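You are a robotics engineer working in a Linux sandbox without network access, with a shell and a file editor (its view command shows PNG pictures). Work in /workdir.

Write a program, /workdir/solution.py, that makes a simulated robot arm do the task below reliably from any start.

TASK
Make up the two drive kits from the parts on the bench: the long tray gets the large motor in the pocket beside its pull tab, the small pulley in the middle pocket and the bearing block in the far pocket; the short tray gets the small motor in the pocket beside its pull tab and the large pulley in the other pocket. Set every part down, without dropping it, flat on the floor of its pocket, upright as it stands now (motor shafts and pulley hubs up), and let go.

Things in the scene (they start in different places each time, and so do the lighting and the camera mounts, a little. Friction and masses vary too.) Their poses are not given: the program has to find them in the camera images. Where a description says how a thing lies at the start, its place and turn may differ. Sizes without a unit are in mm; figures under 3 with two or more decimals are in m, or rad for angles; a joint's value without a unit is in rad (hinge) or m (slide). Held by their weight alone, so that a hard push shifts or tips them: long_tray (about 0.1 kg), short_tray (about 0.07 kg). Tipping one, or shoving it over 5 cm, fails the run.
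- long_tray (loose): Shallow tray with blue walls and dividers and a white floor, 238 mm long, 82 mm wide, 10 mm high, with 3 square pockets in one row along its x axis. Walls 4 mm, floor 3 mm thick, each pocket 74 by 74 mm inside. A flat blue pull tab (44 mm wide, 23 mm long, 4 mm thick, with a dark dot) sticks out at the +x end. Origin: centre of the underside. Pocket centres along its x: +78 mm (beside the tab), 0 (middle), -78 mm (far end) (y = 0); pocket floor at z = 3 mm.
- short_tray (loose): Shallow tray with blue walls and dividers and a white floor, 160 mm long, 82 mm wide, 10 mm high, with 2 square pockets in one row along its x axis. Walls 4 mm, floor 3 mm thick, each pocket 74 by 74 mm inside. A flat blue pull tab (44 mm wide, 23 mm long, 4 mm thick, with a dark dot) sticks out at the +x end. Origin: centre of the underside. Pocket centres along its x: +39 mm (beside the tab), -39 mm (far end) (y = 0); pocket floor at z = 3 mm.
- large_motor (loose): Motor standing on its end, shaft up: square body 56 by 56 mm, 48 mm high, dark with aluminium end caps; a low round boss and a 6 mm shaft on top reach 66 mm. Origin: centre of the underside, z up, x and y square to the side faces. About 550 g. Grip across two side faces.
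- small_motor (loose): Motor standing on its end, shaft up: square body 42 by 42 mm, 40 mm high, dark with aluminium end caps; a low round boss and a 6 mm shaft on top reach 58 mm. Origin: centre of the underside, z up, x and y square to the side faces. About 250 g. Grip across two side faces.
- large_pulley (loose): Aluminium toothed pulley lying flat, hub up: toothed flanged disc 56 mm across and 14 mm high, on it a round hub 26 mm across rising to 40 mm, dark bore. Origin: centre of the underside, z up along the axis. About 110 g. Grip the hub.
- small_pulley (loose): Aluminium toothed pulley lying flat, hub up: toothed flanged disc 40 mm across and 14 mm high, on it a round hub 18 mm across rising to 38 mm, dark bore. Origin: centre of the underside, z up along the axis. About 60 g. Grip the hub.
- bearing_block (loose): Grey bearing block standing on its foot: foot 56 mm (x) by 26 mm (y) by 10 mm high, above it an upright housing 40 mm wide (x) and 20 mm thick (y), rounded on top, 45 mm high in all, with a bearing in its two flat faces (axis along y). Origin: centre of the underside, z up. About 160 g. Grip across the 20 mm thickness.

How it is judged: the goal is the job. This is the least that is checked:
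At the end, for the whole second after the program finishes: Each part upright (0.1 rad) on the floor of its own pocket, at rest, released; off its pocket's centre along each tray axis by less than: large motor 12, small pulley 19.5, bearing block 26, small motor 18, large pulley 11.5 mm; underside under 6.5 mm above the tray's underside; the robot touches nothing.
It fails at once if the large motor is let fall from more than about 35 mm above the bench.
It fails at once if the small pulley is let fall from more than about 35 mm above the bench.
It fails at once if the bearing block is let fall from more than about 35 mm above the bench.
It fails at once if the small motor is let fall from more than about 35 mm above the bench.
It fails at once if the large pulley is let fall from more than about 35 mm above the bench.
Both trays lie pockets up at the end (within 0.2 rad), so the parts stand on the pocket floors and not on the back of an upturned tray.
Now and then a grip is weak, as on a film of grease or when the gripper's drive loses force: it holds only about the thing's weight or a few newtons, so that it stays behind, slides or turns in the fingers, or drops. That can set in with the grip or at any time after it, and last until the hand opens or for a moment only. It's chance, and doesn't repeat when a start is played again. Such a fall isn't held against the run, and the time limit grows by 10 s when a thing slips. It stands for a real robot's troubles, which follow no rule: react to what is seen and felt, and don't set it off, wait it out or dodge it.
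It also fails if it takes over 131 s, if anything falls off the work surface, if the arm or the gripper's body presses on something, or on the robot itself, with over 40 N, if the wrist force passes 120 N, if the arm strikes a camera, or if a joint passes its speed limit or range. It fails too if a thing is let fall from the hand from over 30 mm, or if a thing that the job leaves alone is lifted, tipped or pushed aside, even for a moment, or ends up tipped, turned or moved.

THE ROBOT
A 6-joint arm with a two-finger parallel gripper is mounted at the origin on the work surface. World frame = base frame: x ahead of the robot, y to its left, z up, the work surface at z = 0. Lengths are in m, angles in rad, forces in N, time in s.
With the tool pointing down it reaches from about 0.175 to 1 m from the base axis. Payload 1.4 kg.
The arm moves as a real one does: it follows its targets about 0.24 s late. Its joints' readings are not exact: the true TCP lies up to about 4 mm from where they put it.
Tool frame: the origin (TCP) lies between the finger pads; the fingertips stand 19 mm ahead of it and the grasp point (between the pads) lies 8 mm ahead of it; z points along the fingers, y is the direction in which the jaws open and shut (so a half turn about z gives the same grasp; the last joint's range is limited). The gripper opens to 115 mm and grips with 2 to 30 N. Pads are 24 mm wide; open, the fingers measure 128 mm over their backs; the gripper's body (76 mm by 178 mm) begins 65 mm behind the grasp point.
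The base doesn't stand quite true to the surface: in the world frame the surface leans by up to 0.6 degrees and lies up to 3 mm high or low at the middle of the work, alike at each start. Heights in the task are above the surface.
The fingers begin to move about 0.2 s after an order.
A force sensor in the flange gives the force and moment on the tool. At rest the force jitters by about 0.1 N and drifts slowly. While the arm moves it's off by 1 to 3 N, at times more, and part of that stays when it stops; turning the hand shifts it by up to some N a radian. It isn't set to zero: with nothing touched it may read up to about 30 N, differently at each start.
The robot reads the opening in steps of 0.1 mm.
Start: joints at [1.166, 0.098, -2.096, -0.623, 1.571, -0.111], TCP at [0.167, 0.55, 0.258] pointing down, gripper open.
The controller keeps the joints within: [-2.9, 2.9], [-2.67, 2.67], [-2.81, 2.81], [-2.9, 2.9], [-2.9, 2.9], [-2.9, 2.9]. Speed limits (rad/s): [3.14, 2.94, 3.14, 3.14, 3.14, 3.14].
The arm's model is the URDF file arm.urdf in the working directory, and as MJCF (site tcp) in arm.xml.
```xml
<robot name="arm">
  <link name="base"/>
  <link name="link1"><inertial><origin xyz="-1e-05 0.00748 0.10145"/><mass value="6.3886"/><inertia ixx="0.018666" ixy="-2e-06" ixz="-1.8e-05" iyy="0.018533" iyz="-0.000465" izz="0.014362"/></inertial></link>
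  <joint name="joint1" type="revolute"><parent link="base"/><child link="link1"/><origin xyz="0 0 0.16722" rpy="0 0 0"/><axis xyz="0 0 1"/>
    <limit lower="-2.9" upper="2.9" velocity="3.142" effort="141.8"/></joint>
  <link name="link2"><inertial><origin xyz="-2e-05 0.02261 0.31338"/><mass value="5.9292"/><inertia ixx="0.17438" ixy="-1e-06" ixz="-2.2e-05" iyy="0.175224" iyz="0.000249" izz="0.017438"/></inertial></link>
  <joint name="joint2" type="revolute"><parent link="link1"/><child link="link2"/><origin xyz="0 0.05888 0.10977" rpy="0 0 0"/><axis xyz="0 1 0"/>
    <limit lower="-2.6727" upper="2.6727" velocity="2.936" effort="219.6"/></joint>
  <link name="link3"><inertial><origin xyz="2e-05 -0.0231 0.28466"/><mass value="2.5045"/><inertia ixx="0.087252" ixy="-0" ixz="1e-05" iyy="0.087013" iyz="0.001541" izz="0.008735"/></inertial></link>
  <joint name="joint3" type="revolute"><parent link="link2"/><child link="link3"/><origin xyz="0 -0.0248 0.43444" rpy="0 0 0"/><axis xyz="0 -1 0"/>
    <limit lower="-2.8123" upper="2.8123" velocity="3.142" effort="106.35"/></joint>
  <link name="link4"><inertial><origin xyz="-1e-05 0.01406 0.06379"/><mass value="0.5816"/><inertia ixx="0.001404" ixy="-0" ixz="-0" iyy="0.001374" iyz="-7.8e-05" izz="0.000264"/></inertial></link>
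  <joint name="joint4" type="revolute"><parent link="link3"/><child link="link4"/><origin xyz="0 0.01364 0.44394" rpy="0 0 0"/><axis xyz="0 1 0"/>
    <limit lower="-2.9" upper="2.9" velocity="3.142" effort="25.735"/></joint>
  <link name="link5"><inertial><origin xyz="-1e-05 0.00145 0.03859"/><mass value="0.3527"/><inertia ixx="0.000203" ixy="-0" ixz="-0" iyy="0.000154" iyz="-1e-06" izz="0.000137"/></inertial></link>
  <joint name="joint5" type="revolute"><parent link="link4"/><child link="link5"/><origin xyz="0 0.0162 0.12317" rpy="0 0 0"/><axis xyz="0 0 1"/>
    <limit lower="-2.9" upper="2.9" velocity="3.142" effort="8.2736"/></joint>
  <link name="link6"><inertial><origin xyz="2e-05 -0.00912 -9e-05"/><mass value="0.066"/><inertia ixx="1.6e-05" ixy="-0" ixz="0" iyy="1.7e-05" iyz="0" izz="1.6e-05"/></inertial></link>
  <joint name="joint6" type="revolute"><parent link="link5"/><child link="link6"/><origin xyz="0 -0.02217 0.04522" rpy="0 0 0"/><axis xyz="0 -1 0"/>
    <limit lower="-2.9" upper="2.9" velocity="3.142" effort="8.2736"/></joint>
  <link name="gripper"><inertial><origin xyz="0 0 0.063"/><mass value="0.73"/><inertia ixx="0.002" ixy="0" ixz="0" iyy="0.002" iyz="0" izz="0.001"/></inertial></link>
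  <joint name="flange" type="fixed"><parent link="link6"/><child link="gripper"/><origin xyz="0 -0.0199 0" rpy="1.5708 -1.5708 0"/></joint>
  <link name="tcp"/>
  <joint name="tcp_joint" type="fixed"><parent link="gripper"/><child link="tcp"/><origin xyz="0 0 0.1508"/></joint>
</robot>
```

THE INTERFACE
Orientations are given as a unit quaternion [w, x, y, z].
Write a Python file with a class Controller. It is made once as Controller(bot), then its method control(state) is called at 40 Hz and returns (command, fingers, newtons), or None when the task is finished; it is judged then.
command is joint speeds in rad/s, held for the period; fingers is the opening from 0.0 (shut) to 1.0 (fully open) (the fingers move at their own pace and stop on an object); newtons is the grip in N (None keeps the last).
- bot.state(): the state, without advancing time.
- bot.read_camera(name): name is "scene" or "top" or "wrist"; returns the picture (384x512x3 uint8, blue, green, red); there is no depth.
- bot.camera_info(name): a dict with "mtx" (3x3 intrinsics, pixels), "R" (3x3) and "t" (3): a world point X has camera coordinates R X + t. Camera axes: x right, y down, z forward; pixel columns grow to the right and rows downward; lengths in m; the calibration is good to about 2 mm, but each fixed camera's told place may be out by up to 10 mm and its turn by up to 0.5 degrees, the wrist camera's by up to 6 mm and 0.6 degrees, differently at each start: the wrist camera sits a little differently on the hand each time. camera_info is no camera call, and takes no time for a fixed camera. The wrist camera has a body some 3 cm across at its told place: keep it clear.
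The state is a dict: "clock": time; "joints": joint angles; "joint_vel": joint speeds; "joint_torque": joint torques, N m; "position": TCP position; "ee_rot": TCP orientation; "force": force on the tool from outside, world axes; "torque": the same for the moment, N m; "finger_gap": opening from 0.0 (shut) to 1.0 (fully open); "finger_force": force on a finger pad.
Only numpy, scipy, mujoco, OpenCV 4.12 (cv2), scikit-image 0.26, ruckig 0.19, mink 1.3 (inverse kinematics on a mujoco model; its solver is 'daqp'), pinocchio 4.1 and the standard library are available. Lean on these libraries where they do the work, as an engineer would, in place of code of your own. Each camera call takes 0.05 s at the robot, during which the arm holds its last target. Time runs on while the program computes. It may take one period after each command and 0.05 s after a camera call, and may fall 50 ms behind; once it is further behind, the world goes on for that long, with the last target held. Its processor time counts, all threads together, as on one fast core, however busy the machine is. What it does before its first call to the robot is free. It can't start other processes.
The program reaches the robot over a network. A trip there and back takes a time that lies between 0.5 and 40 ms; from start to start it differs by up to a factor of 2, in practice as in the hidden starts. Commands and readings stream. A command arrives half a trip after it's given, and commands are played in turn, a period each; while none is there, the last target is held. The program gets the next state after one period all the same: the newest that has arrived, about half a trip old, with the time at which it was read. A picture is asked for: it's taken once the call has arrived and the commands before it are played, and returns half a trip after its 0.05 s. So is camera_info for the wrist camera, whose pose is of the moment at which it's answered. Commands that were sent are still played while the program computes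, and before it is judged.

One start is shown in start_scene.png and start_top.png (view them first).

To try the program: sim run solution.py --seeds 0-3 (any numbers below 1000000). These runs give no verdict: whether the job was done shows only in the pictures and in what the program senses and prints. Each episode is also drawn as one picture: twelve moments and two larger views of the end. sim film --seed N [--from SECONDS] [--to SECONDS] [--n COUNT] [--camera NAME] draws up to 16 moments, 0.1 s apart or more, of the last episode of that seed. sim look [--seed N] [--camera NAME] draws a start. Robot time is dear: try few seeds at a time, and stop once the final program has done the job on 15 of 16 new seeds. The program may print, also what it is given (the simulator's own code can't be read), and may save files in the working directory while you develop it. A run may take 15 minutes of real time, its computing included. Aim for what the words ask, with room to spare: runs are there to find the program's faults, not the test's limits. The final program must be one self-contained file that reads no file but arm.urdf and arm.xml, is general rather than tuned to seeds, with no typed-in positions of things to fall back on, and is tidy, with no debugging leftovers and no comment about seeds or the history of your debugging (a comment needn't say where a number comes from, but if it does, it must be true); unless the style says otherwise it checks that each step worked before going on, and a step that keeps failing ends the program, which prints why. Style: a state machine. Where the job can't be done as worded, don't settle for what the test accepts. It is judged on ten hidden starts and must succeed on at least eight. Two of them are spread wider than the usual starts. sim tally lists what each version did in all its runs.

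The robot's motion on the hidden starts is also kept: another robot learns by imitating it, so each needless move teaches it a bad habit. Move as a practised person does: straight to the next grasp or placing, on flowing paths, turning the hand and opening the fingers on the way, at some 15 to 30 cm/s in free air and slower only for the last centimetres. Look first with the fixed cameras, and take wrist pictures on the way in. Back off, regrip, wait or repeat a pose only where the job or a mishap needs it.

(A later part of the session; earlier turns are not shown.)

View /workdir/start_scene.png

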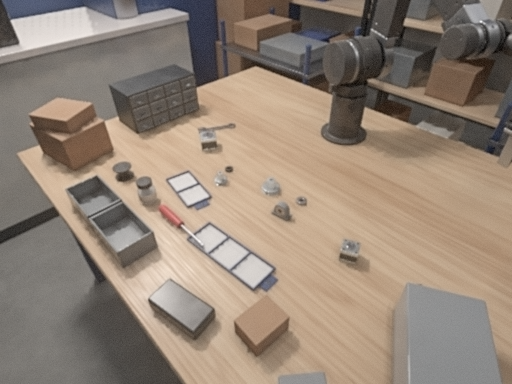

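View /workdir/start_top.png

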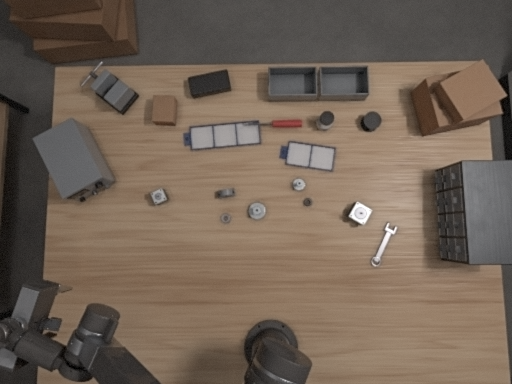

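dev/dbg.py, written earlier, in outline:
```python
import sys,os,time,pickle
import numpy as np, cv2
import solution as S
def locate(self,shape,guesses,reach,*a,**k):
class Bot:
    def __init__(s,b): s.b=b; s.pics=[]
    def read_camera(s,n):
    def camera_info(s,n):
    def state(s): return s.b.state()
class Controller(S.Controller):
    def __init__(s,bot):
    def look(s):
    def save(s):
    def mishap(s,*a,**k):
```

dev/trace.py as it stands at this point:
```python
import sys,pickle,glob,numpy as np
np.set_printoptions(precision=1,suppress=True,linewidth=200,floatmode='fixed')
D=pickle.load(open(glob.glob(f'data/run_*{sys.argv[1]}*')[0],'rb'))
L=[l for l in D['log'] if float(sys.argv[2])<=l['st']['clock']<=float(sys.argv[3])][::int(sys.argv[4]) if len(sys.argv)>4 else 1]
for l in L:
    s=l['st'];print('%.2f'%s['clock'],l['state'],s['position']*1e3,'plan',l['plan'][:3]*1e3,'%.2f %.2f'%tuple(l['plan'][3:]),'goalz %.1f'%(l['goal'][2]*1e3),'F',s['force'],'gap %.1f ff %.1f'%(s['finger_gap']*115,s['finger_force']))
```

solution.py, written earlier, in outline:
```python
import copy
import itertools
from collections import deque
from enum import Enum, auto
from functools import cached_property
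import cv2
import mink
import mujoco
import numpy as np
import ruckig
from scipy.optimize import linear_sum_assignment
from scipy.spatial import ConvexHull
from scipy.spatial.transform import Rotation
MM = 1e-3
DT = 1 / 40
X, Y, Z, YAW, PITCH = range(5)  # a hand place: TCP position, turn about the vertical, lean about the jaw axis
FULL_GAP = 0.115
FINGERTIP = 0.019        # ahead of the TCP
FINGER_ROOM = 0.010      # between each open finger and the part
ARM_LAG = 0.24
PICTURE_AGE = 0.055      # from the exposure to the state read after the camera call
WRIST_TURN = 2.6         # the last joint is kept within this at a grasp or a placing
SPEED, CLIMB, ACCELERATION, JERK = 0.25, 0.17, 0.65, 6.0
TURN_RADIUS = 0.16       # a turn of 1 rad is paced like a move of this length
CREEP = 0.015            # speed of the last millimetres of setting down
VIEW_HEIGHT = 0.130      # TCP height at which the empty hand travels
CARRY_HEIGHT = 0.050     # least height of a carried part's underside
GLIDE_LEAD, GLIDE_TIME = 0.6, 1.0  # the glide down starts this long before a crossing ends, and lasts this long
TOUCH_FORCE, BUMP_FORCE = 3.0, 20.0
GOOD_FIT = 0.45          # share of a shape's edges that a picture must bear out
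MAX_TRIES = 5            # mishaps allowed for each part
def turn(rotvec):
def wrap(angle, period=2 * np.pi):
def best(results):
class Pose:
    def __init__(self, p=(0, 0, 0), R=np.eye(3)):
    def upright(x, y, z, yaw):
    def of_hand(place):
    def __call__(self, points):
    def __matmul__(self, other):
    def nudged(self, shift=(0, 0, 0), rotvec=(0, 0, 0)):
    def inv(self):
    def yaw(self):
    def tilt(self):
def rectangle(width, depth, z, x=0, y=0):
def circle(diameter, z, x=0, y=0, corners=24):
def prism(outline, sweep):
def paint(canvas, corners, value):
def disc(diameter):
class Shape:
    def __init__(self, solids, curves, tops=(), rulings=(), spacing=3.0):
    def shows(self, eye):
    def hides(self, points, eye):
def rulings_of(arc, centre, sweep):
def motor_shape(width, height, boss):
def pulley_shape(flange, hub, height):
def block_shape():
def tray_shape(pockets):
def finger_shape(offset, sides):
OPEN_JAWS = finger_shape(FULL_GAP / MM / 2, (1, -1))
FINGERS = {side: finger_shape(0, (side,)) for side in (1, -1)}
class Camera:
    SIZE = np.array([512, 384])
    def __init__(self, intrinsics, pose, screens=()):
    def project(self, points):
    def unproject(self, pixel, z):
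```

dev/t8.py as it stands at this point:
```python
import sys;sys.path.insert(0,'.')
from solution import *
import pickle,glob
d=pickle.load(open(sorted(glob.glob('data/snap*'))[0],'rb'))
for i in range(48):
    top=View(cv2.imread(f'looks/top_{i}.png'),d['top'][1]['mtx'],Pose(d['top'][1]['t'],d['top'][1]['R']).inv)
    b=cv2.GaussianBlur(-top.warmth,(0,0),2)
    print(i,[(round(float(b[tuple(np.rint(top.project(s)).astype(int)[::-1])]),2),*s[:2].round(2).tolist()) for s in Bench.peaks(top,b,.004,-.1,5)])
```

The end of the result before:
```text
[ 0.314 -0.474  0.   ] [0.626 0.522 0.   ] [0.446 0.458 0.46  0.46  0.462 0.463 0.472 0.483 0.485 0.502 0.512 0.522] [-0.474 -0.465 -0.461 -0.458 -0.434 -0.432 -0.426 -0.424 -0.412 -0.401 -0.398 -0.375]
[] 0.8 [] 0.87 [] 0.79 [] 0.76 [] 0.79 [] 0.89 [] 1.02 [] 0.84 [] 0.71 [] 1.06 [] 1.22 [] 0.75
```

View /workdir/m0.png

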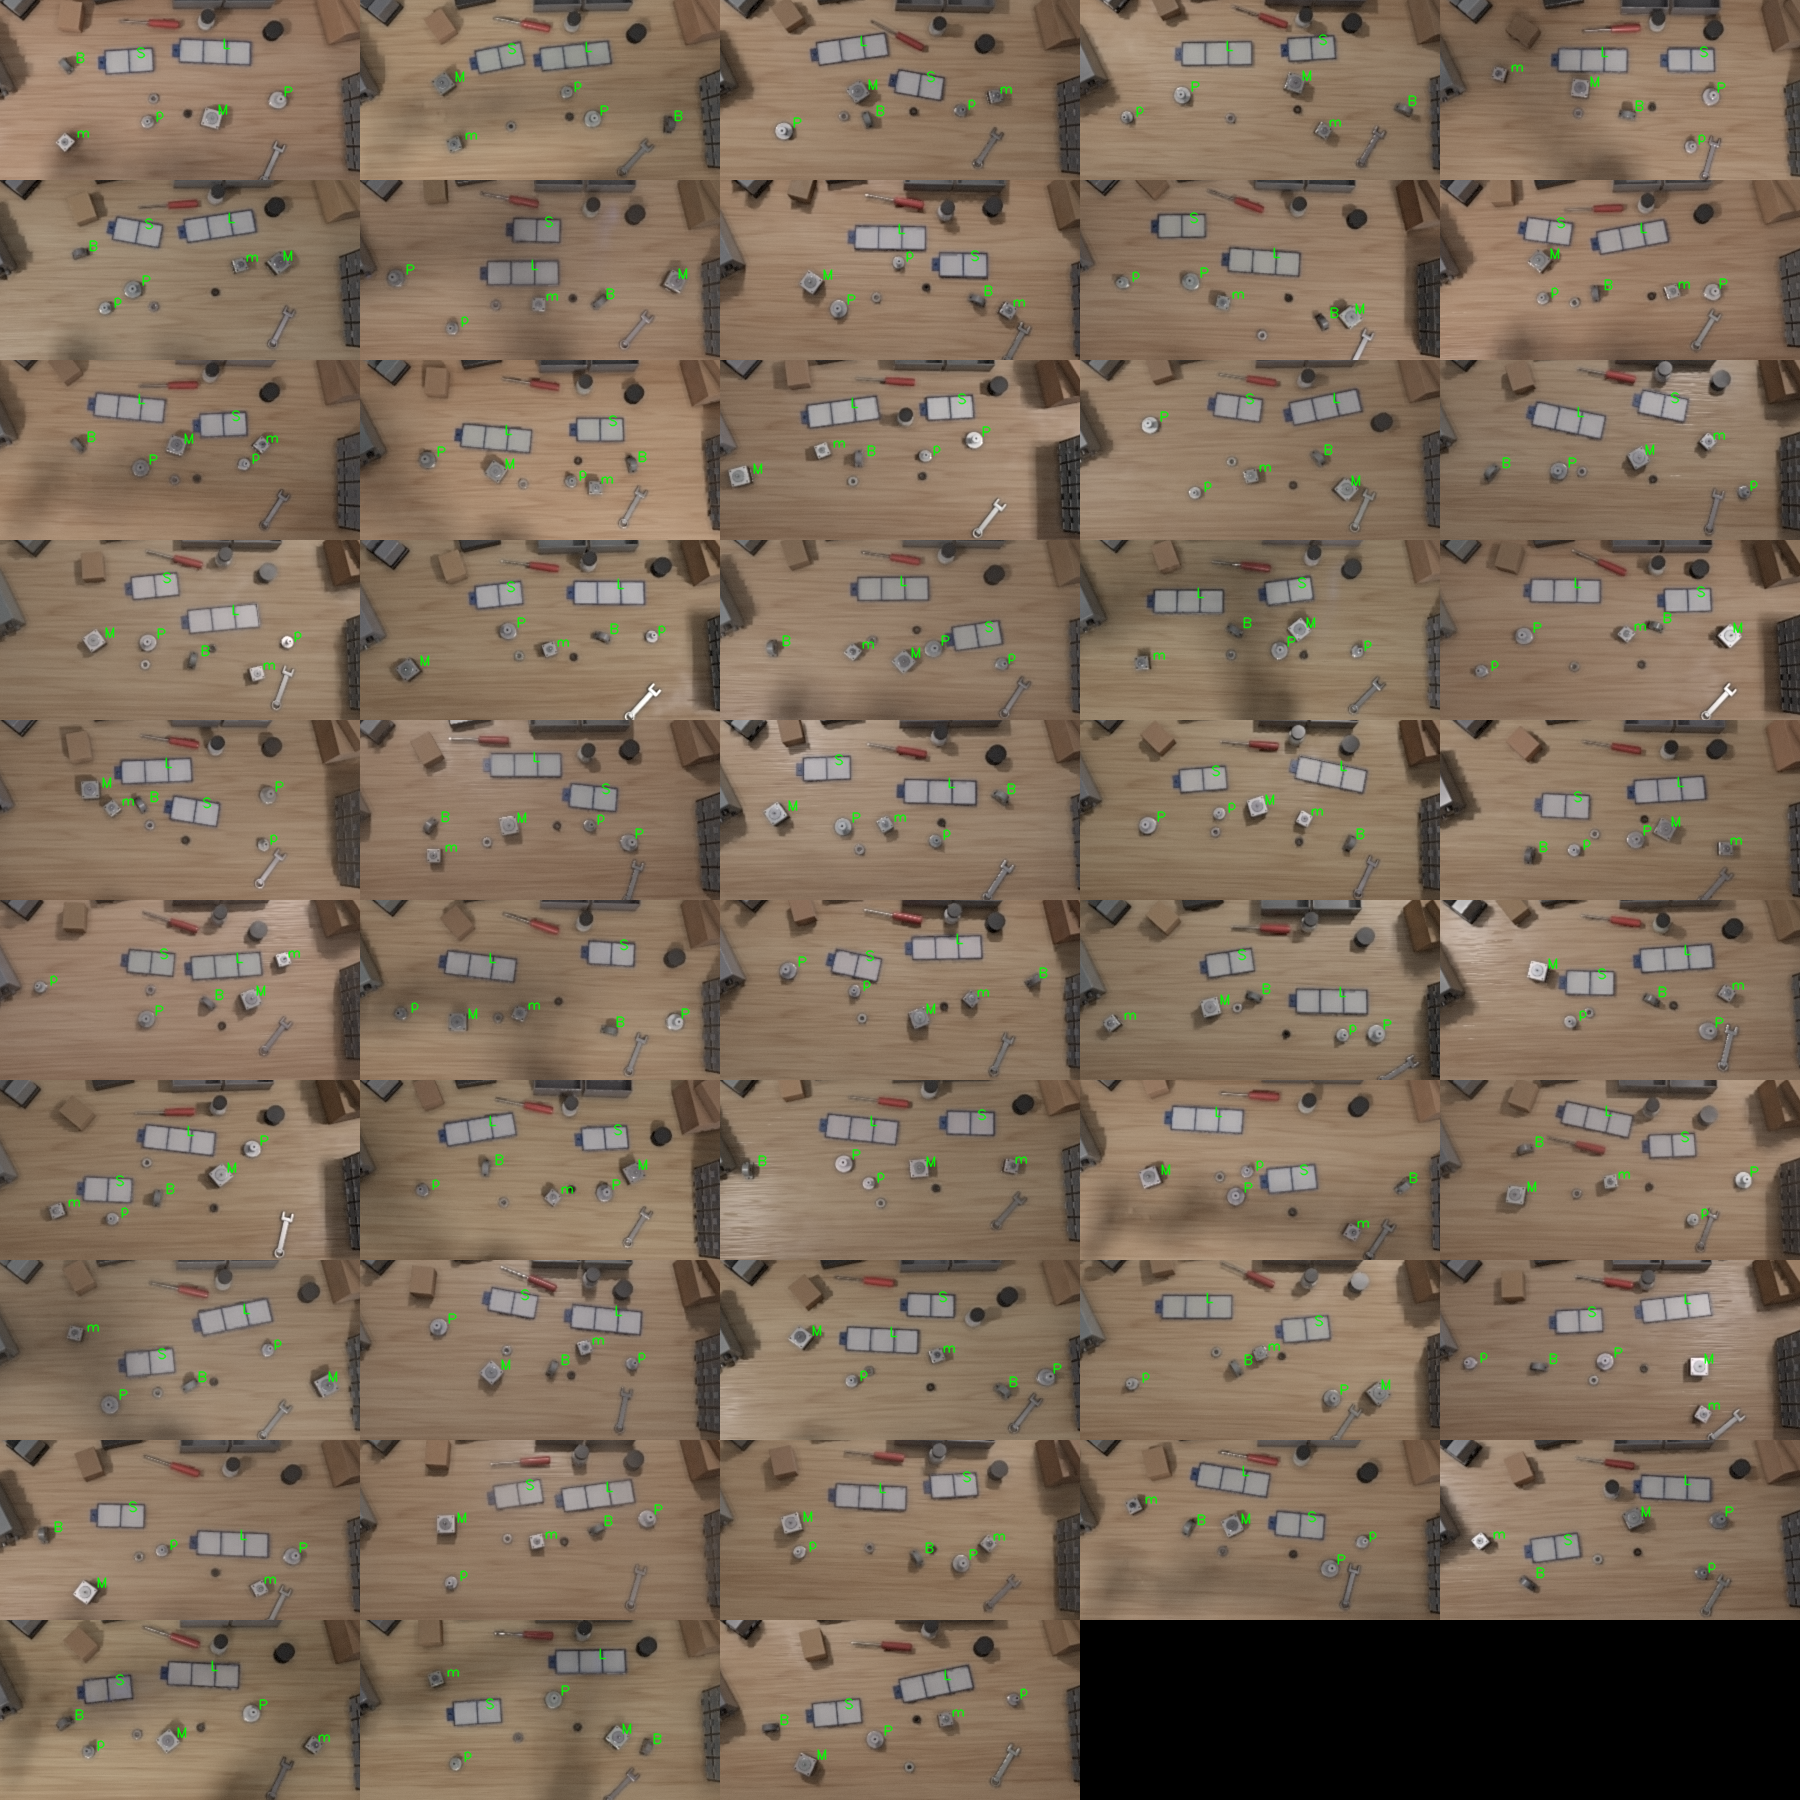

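```bash
cd /workdir; for s in $(seq 48 167); do p=$(sim look --seed $s --camera top | sed 's/picture: //'); mv $p looks/top_$s.png; done
cat > dev/t10.py <<'EOF'
import sys;sys.path.insert(0,'.')
from solution import *
import pickle,glob
np.set_printoptions(precision=2,suppress=True,linewidth=200)
d=pickle.load(open(sorted(glob.glob('data/snap*'))[0],'rb'))
so=Bench.share_out;M=[]
def share(things,matches):
    so(things,matches);S=np.array([[m[0] for m in r] for r in matches]);r,c=linear_sum_assignment(S,maximize=True);tot=S[r,c].sum();mm=[]
    for i,j in zip(r,c):
        T=S.copy();T[i,j]=-9;a,b=linear_sum_assignment(T,maximize=True);mm.append(tot-T[a,b].sum())
    M.append((S[r,c],np.array(mm)))
Bench.share_out=staticmethod(share)
R=[]
for i in range(168):
    im=cv2.imread(f'looks/top_{i}.png');top=View(im,d['top'][1]['mtx'],Pose(d['top'][1]['t'],d['top'][1]['R']).inv)
    B=Bench();B.find_trays(top)
    if any(t.pose is None for t in B.trays):print('NO TRAY',i);continue
    B.find_parts(top,Camera(top.K,Pose((5,5,-1))))
    if any(t.pose is None for t in B.parts):print('NO PART',i);continue
    for c,p in zip('MpBmPLS',B.parts+B.trays): cv2.putText(im,c,tuple((top.project(p.pose.p)+[8,-4]).astype(int)),0,.45,(0,255,0),1,cv2.LINE_AA)
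    R.append((M[-1][1].min(),i,M[-2][0],M[-1][0],M[-1][1],np.degrees([t.pose.yaw for t in B.trays]),im[70:270,70:450],max(p.pose.p[1] for p in B.parts),min(p.pose.p[1] for p in B.parts)))
print('tray yaw',np.min([r[5] for r in R]),np.max([r[5] for r in R]),'tray score',np.min([r[2] for r in R]),'part score min',np.min([r[3] for r in R],0))
R.sort(key=lambda r:r[0])
for r in R[:9]:print(r[1],r[3],r[4])
print(sorted([(round(r[7],3),r[1]) for r in R])[-8:],sorted([(round(r[8],3),r[1]) for r in R])[:8])
cv2.imwrite('m0.png',cv2.resize(np.vstack([np.hstack([r[6] for r in R[i:i+3]]) for i in (0,3,6)]),None,fx=1.5,fy=1.5))
EOF
OMP_NUM_THREADS=1 python3 dev/t10.py | sed 's/np.float64//g'
cat > dev/drop.py <<'EOF'
import sys;sys.path.insert(0,'/workdir/dev')
import dbg, numpy as np
class Controller(dbg.Controller):
    """Development only: lets each part go once, somewhere in mid-carry."""
    def control(s,st):
        r=super().control(st)
        if not hasattr(s,'rng'): s.rng=np.random.default_rng(); s.dropped=set(); s.n=0; s.when=s.rng.uniform(.3,.9); s.d0=None
        if r is None: return r
        if s.state.name=='CARRY' and s.part.name not in s.dropped:
            d=np.linalg.norm(s.arm.plan[0,:2]-s.goal[:2]); s.d0=s.d0 or d
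            if d<s.d0*(1-s.when): s.dropped.add(s.part.name); s.n=8; s.d0=None; s.when=s.rng.uniform(.3,.9); print('inject',round(st['clock'],1),s.part.name)
        if s.n>0: s.n-=1; return r[0],(s.part.width+.001)/.115,r[2]
        return r
EOF
sim run dev/drop.py --seeds 5,9 | grep -v drawn
```

View /workdir/m0.png

```text
tray yaw 77.77652235064055 104.15215703210853 tray score 1.5648455432867006 part score min [1.54 1.46 1.45 1.54 1.5 ]
125 [1.59 1.46 1.52 1.58 1.56] [0.17 0.   0.12 0.17 0.21]
152 [1.54 1.53 1.51 1.58 1.5 ] [0.09 0.13 0.14 0.11 0.  ]
47 [1.57 1.59 1.59 1.58 1.51] [0.11 0.19 0.21 0.12 0.01]
75 [1.62 1.56 1.55 1.6  1.51] [0.16 0.15 0.19 0.1  0.01]
25 [1.58 1.57 1.53 1.61 1.52] [0.16 0.16 0.14 0.14 0.01]
87 [1.57 1.55 1.56 1.57 1.51] [0.12 0.17 0.19 0.12 0.01]
10 [1.61 1.55 1.59 1.58 1.5 ] [0.2  0.16 0.22 0.12 0.02]
24 [1.57 1.57 1.53 1.59 1.51] [0.13 0.19 0.16 0.15 0.02]
64 [1.6  1.55 1.51 1.58 1.51] [0.17 0.15 0.14 0.13 0.02]
[((0.506), 116), ((0.512), 32), ((0.512), 52), ((0.513), 154), ((0.522), 12), ((0.523), 109), ((0.524), 155), ((0.532), 140)] [((-0.492), 143), ((-0.483), 89), ((-0.475), 161), ((-0.474), 37), ((-0.468), 141), ((-0.465), 33), ((-0.461), 3), ((-0.461), 114)]
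seed 5: ran (56.18 s, 0.97 s of it while the program computed)
  peaks (forces smoothed over 0.04 s; joint_speed as a share of its limit): {'wrist_N': 9.36, 'joint_speed': 0.58}
  printed:
    tag 16917906_14266
    inject 5.5 small pulley
      5.8 s  small pulley: the grip has gone weak
      6.0 s  small pulley: slipped out of the fingers
     11.7 s  small pulley: seated, -1.0 and -2.2 mm off the centre
    inject 15.9 small motor
     16.1 s  small motor: the grip has gone weak
     16.4 s  small motor: slipped out of the fingers
     22.3 s  small motor: seated, -0.2 and -2.4 mm off the centre
    inject 25.9 large pulley
     26.4 s  large pulley: slipped out of the fingers
     32.6 s  small motor: seated, +0.9 and -2.2 mm off the centre
    inject 37.0 bearing block
     37.2 s  bearing block: the grip has gone weak
     37.5 s  bearing block: slipped out of the fingers
     40.7 s  bearing block: cannot be found
    inject 45.1 large motor
     45.3 s  large motor: the grip has gone weak
     45.6 s  large motor: slipped out of the fingers
     51.3 s  large motor: not where it was expected
     54.5 s  large motor: cannot be found
     54.8 s  stopping: gave up on the large motor, bearing block
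seed 9: ran (64.19 s, 0.67 s of it while the program computed)
  peaks (forces smoothed over 0.04 s; joint_speed as a share of its limit): {'wrist_N': 33.54, 'joint_speed': 0.5}
  printed:
    tag 16917903_14265
    inject 5.5 small pulley
      5.7 s  small pulley: the grip has gone weak
      5.9 s  small pulley: slipped out of the fingers
      8.4 s  small pulley: cannot be found
    inject 12.5 bearing block
     13.1 s  bearing block: slipped out of the fingers
     15.6 s  bearing block: the hand bumped into something on the way to it
     18.3 s  bearing block: the fingers closed to 40.0 mm, which is not its width
     21.0 s  bearing block: the fingers closed to 40.0 mm, which is not its width
     23.8 s  bearing block: the hand bumped into something on the way to it
     23.9 s  large pulley: the hand bumped into something on the way to it
    inject 29.0 large pulley
     29.2 s  large pulley: the grip has gone weak
     29.5 s  large pulley: slipped out of the fingers
     35.8 s  large pulley: seated, +1.4 and -3.6 mm off the centre
    inject 39.7 large motor
     40.2 s  large motor: slipped out of the fingers
     45.9 s  large motor: seated, -0.9 and -4.3 mm off the centre
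    inject 50.5 small motor
     50.7 s  small motor: the grip has gone weak
     51.0 s  small motor: slipped out of the fingers
     54.2 s  small motor: the fingers closed to 62.0 mm, which is not its width
     57.2 s  small motor: the fingers closed to 62.0 mm, which is not its width
     61.6 s  small motor: the fingers closed to 62.0 mm, which is not its width
     62.8 s  stopping: gave up on the small pulley, bearing block, small motor
2 run
```

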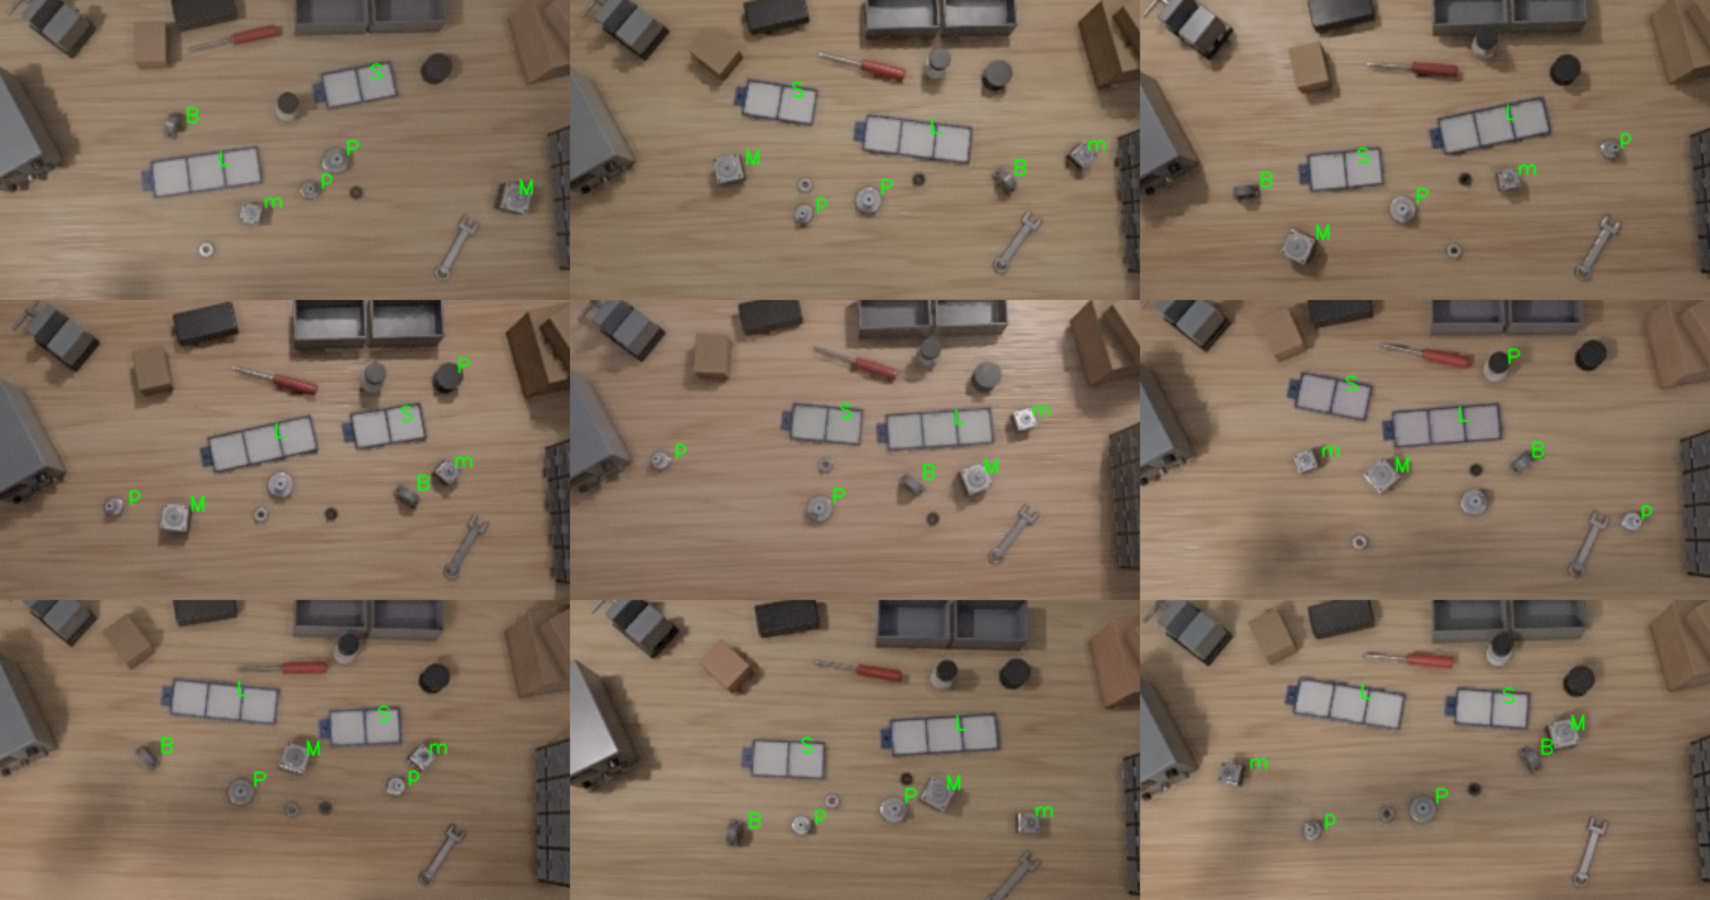

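```bash
cd /workdir; cat > dev/srch.py <<'EOF'
import sys,pickle,glob,numpy as np,cv2
np.set_printoptions(precision=1,suppress=True,linewidth=200)
ims=[]
for tag in sys.argv[1:]:
  D=pickle.load(open(glob.glob(f'data/run_*{tag}*')[0],'rb'))
  for i,p in enumerate(D['pics']):
    if p['state']!='SEARCH':continue
    im=cv2.convertScaleAbs(p['im'],alpha=1.25)
    R=[r for r in D['rec'] if r['pic']==i]
    if not R: continue
    r=R[-1]
    for q in r['px']: cv2.circle(im,tuple(np.rint(q*16).astype(int)),12,(0,255,0) if r['support']>.45 else (0,0,255),-1,cv2.LINE_AA,4)
    print(tag,i,round(p['st']['clock'],2),r['name'],round(r['support'],2),r['p']*1e3,(r['p']-r['g'])*1e3,'up',r['R'][:,2].round(2).tolist())
    cv2.putText(im,f"{i} {r['name']} {p['st']['clock']:.1f}",(5,20),0,.7,(255,255,0),2);ims.append(im)
while len(ims)%4: ims.append(ims[0]*0)
cv2.imwrite('m.png',cv2.resize(np.vstack([np.hstack(ims[i:i+4]) for i in range(0,len(ims),4)]),None,fx=.85,fy=.85,interpolation=cv2.INTER_AREA))
EOF
python3 dev/srch.py 16917906 16917903; python3 dev/trace.py 16917906 15.9 16.9 2
```

View /workdir/m.png

```text
16917906 5 7.17 small pulley 0.71 [599.1 -38.5  -3.4] [ 19.2 -10.8  -1.6] up [0.0, 0.0, 1.0]
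16917906 12 17.57 small motor 0.74 [635.   93.2  -8.1] [-6.6  5.4 -2. ] up [-0.0, -0.0, 1.0]
16917906 20 27.63 large pulley 0.63 [642.4  86.8  -4. ] [7.2 0.1 1. ] up [0.0, -0.0, 1.0]
16917906 27 38.58 bearing block 0.41 [647.1 -10.5  -4.8] [-4.8 46.2  0.5] up [-0.0, -0.0, 1.0]
16917906 28 40.24 bearing block 0.43 [746.7 -53.   -6.1] [94.8  3.7 -0.8] up [-0.0, -0.0, 1.0]
16917906 31 46.62 large motor 0.26 [674.8 -98.2  -6.3] [36.8 40.3 -0.3] up [0.0, -0.0, 1.0]
16917906 32 48.22 large motor 0.46 [680.2 -94.7  -6.2] [42.1 43.8 -0.2] up [-0.11, -0.05, 0.99]
16917906 35 52.42 large motor 0.29 [ 686.  -143.1   -1.9] [  5.8 -48.3   4.2] up [-0.0, -0.0, 1.0]
16917906 36 54.01 large motor 0.5 [ 686.1 -143.4   -6.2] [  6.  -48.6  -0.2] up [-0.0, 0.0, 1.0]
16917903 5 7.08 small pulley 0.24 [582.6  32.5  -2.2] [-0.1  0.  -0.2] up [0.0, 0.0, 1.0]
16917903 6 8.33 small pulley 0.28 [582.8  31.9  -2.1] [ 0.1 -0.6 -0.1] up [0.0, -0.0, 1.0]
16917903 10 14.31 bearing block 0.57 [ 653.1 -115.2   -1.4] [-0.8 17.3  1.1] up [-0.03, -0.04, 1.0]
16917903 12 16.98 bearing block 0.53 [ 654.9 -116.4   -2.2] [ 1.7 -1.2  0.3] up [-0.0, 0.0, 1.0]
16917903 14 19.73 bearing block 0.55 [ 658.6 -118.    -2.2] [ 4.3 -1.4  0.3] up [-0.0, 0.0, 1.0]
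16917903 16 22.48 bearing block 0.45 [ 676.8 -115.6   -2.8] [17.9  2.2 -0.3] up [0.0, 0.0, 1.0]
16917903 18 26.1 large pulley 0.6 [ 454.  -320.2   -4. ] [ 2.6  0.  -1.5] up [0.0, -0.0, 1.0]
16917903 21 30.73 large pulley 0.67 [559.9 -95.5  -4.5] [ -2.8 -23.   -1.5] up [-0.0, -0.0, 1.0]
16917903 29 41.39 large motor 0.7 [635.3   7.4  -4.8] [ -0.5 -12.2  -0.7] up [-0.0, -0.0, 1.0]
16917903 36 52.15 small motor 0.48 [605.  116.8  -5.3] [14.5 39.7 -0.4] up [0.0, 0.0, 1.0]
16917903 38 55.65 small motor 0.47 [606.3 102.5 -15.5] [  4.8 -15.2 -10.6] up [-0.01, 0.07, 1.0]
16917903 40 58.7 small motor 0.41 [616.7  89.6  -8.1] [ 10.9 -12.6  -3.2] up [-0.0, -0.0, 1.0]
16917903 41 60.08 small motor 0.59 [611.1  84.1 -13.4] [  5.2 -18.   -8.5] up [0.13, 0.12, 0.98]
15.92 CARRY [606.2 -10.2  82.4] plan [626.9  52.8  80.2] -0.07 0.00 goalz 33.2 F [ 3.1 -8.6 -4.0] gap 41.9 ff 24.9
15.97 CARRY [610.3   1.5  82.4] plan [631.1  64.6  80.2] -0.09 0.00 goalz 33.2 F [ 3.4 -8.9 -3.7] gap 41.9 ff 24.9
16.02 CARRY [614.5  13.3  82.4] plan [635.2  76.4  80.2] -0.10 0.00 goalz 33.2 F [ 4.8 -8.7 -3.7] gap 41.9 ff 24.9
16.07 CARRY [618.6  25.1  82.4] plan [639.3  88.2  80.0] -0.12 0.00 goalz 33.2 F [ 4.6 -9.1 -3.8] gap 41.9 ff 24.9
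16.12 CARRY [622.7  36.9  82.4] plan [643.5 100.0  79.2] -0.13 0.00 goalz 33.2 F [ 5.3 -9.4 -3.1] gap 41.9 ff 24.9
16.17 SET_DOWN [627.1  48.7  82.6] plan [646.6 108.9  78.1] -0.14 0.00 goalz 24.0 F [ 5.1 -9.5 -2.1] gap 42.5 ff 0.0
16.22 SET_DOWN [631.6  60.5  82.9] plan [648.2 113.5  77.5] -0.15 0.00 goalz 24.0 F [ 5.3 -9.6 -1.5] gap 42.8 ff 0.0
16.27 SET_DOWN [635.9  72.2  83.1] plan [648.1 113.0  77.4] -0.15 0.00 goalz 24.0 F [ 5.9 -9.2 -0.8] gap 42.9 ff 0.0
16.32 SET_DOWN [640.0  83.3  82.9] plan [647.0 110.1  77.4] -0.15 0.00 goalz 24.0 F [ 5.8 -8.8 -1.2] gap 43.0 ff 0.0
16.37 SET_DOWN [643.4  92.8  82.4] plan [645.5 105.6  77.4] -0.14 0.00 goalz 24.0 F [ 5.4 -7.3 -1.1] gap 40.5 ff 0.0
16.42 SEARCH [645.8  99.8  81.8] plan [643.9 101.3  77.5] -0.13 0.00 goalz 0.0 F [ 5.7 -8.9 -0.7] gap 34.4 ff 0.0
16.47 SEARCH [647.0 103.9  81.1] plan [643.1  98.5  78.4] -0.13 0.00 goalz 0.0 F [ 6.5 -7.8 -1.0] gap 27.1 ff 0.0
16.52 SEARCH [647.0 105.2  80.3] plan [642.7  96.5  80.7] -0.13 0.00 goalz 0.0 F [ 5.5 -8.5 -1.1] gap 19.4 ff 0.0
16.57 SEARCH [646.4 104.8  79.8] plan [642.4  94.1  84.6] -0.13 0.00 goalz 0.0 F [ 5.8 -7.8 -1.7] gap 11.5 ff 0.0
16.62 SEARCH [645.3 103.3  79.0] plan [642.0  91.4  90.1] -0.13 0.00 goalz 0.0 F [ 5.2 -8.4 -1.9] gap 6.9 ff 0.0
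16.67 SEARCH [644.3 101.2  79.0] plan [641.7  89.2  97.3] -0.13 0.00 goalz 0.0 F [ 5.0 -8.4 -1.7] gap 11.7 ff 0.0
16.72 SEARCH [643.3  98.8  79.9] plan [641.6  88.1 105.4] -0.13 0.00 goalz 0.0 F [ 5.2 -8.4 -1.9] gap 18.5 ff 0.0
16.77 SEARCH [642.7  96.3  82.3] plan [641.6  87.9 113.9] -0.13 0.00 goalz 0.0 F [ 4.4 -8.8 -1.0] gap 26.1 ff 0.0
16.82 SEARCH [642.4  93.9  86.3] plan [641.6  87.9 122.4] -0.13 0.00 goalz 0.0 F [ 4.3 -8.7 -1.3] gap 33.9 ff 0.0
16.87 SEARCH [642.3  91.9  91.9] plan [641.6  87.9 130.9] -0.13 0.00 goalz 0.0 F [ 4.7 -9.2 -2.4] gap 41.8 ff 0.0
```

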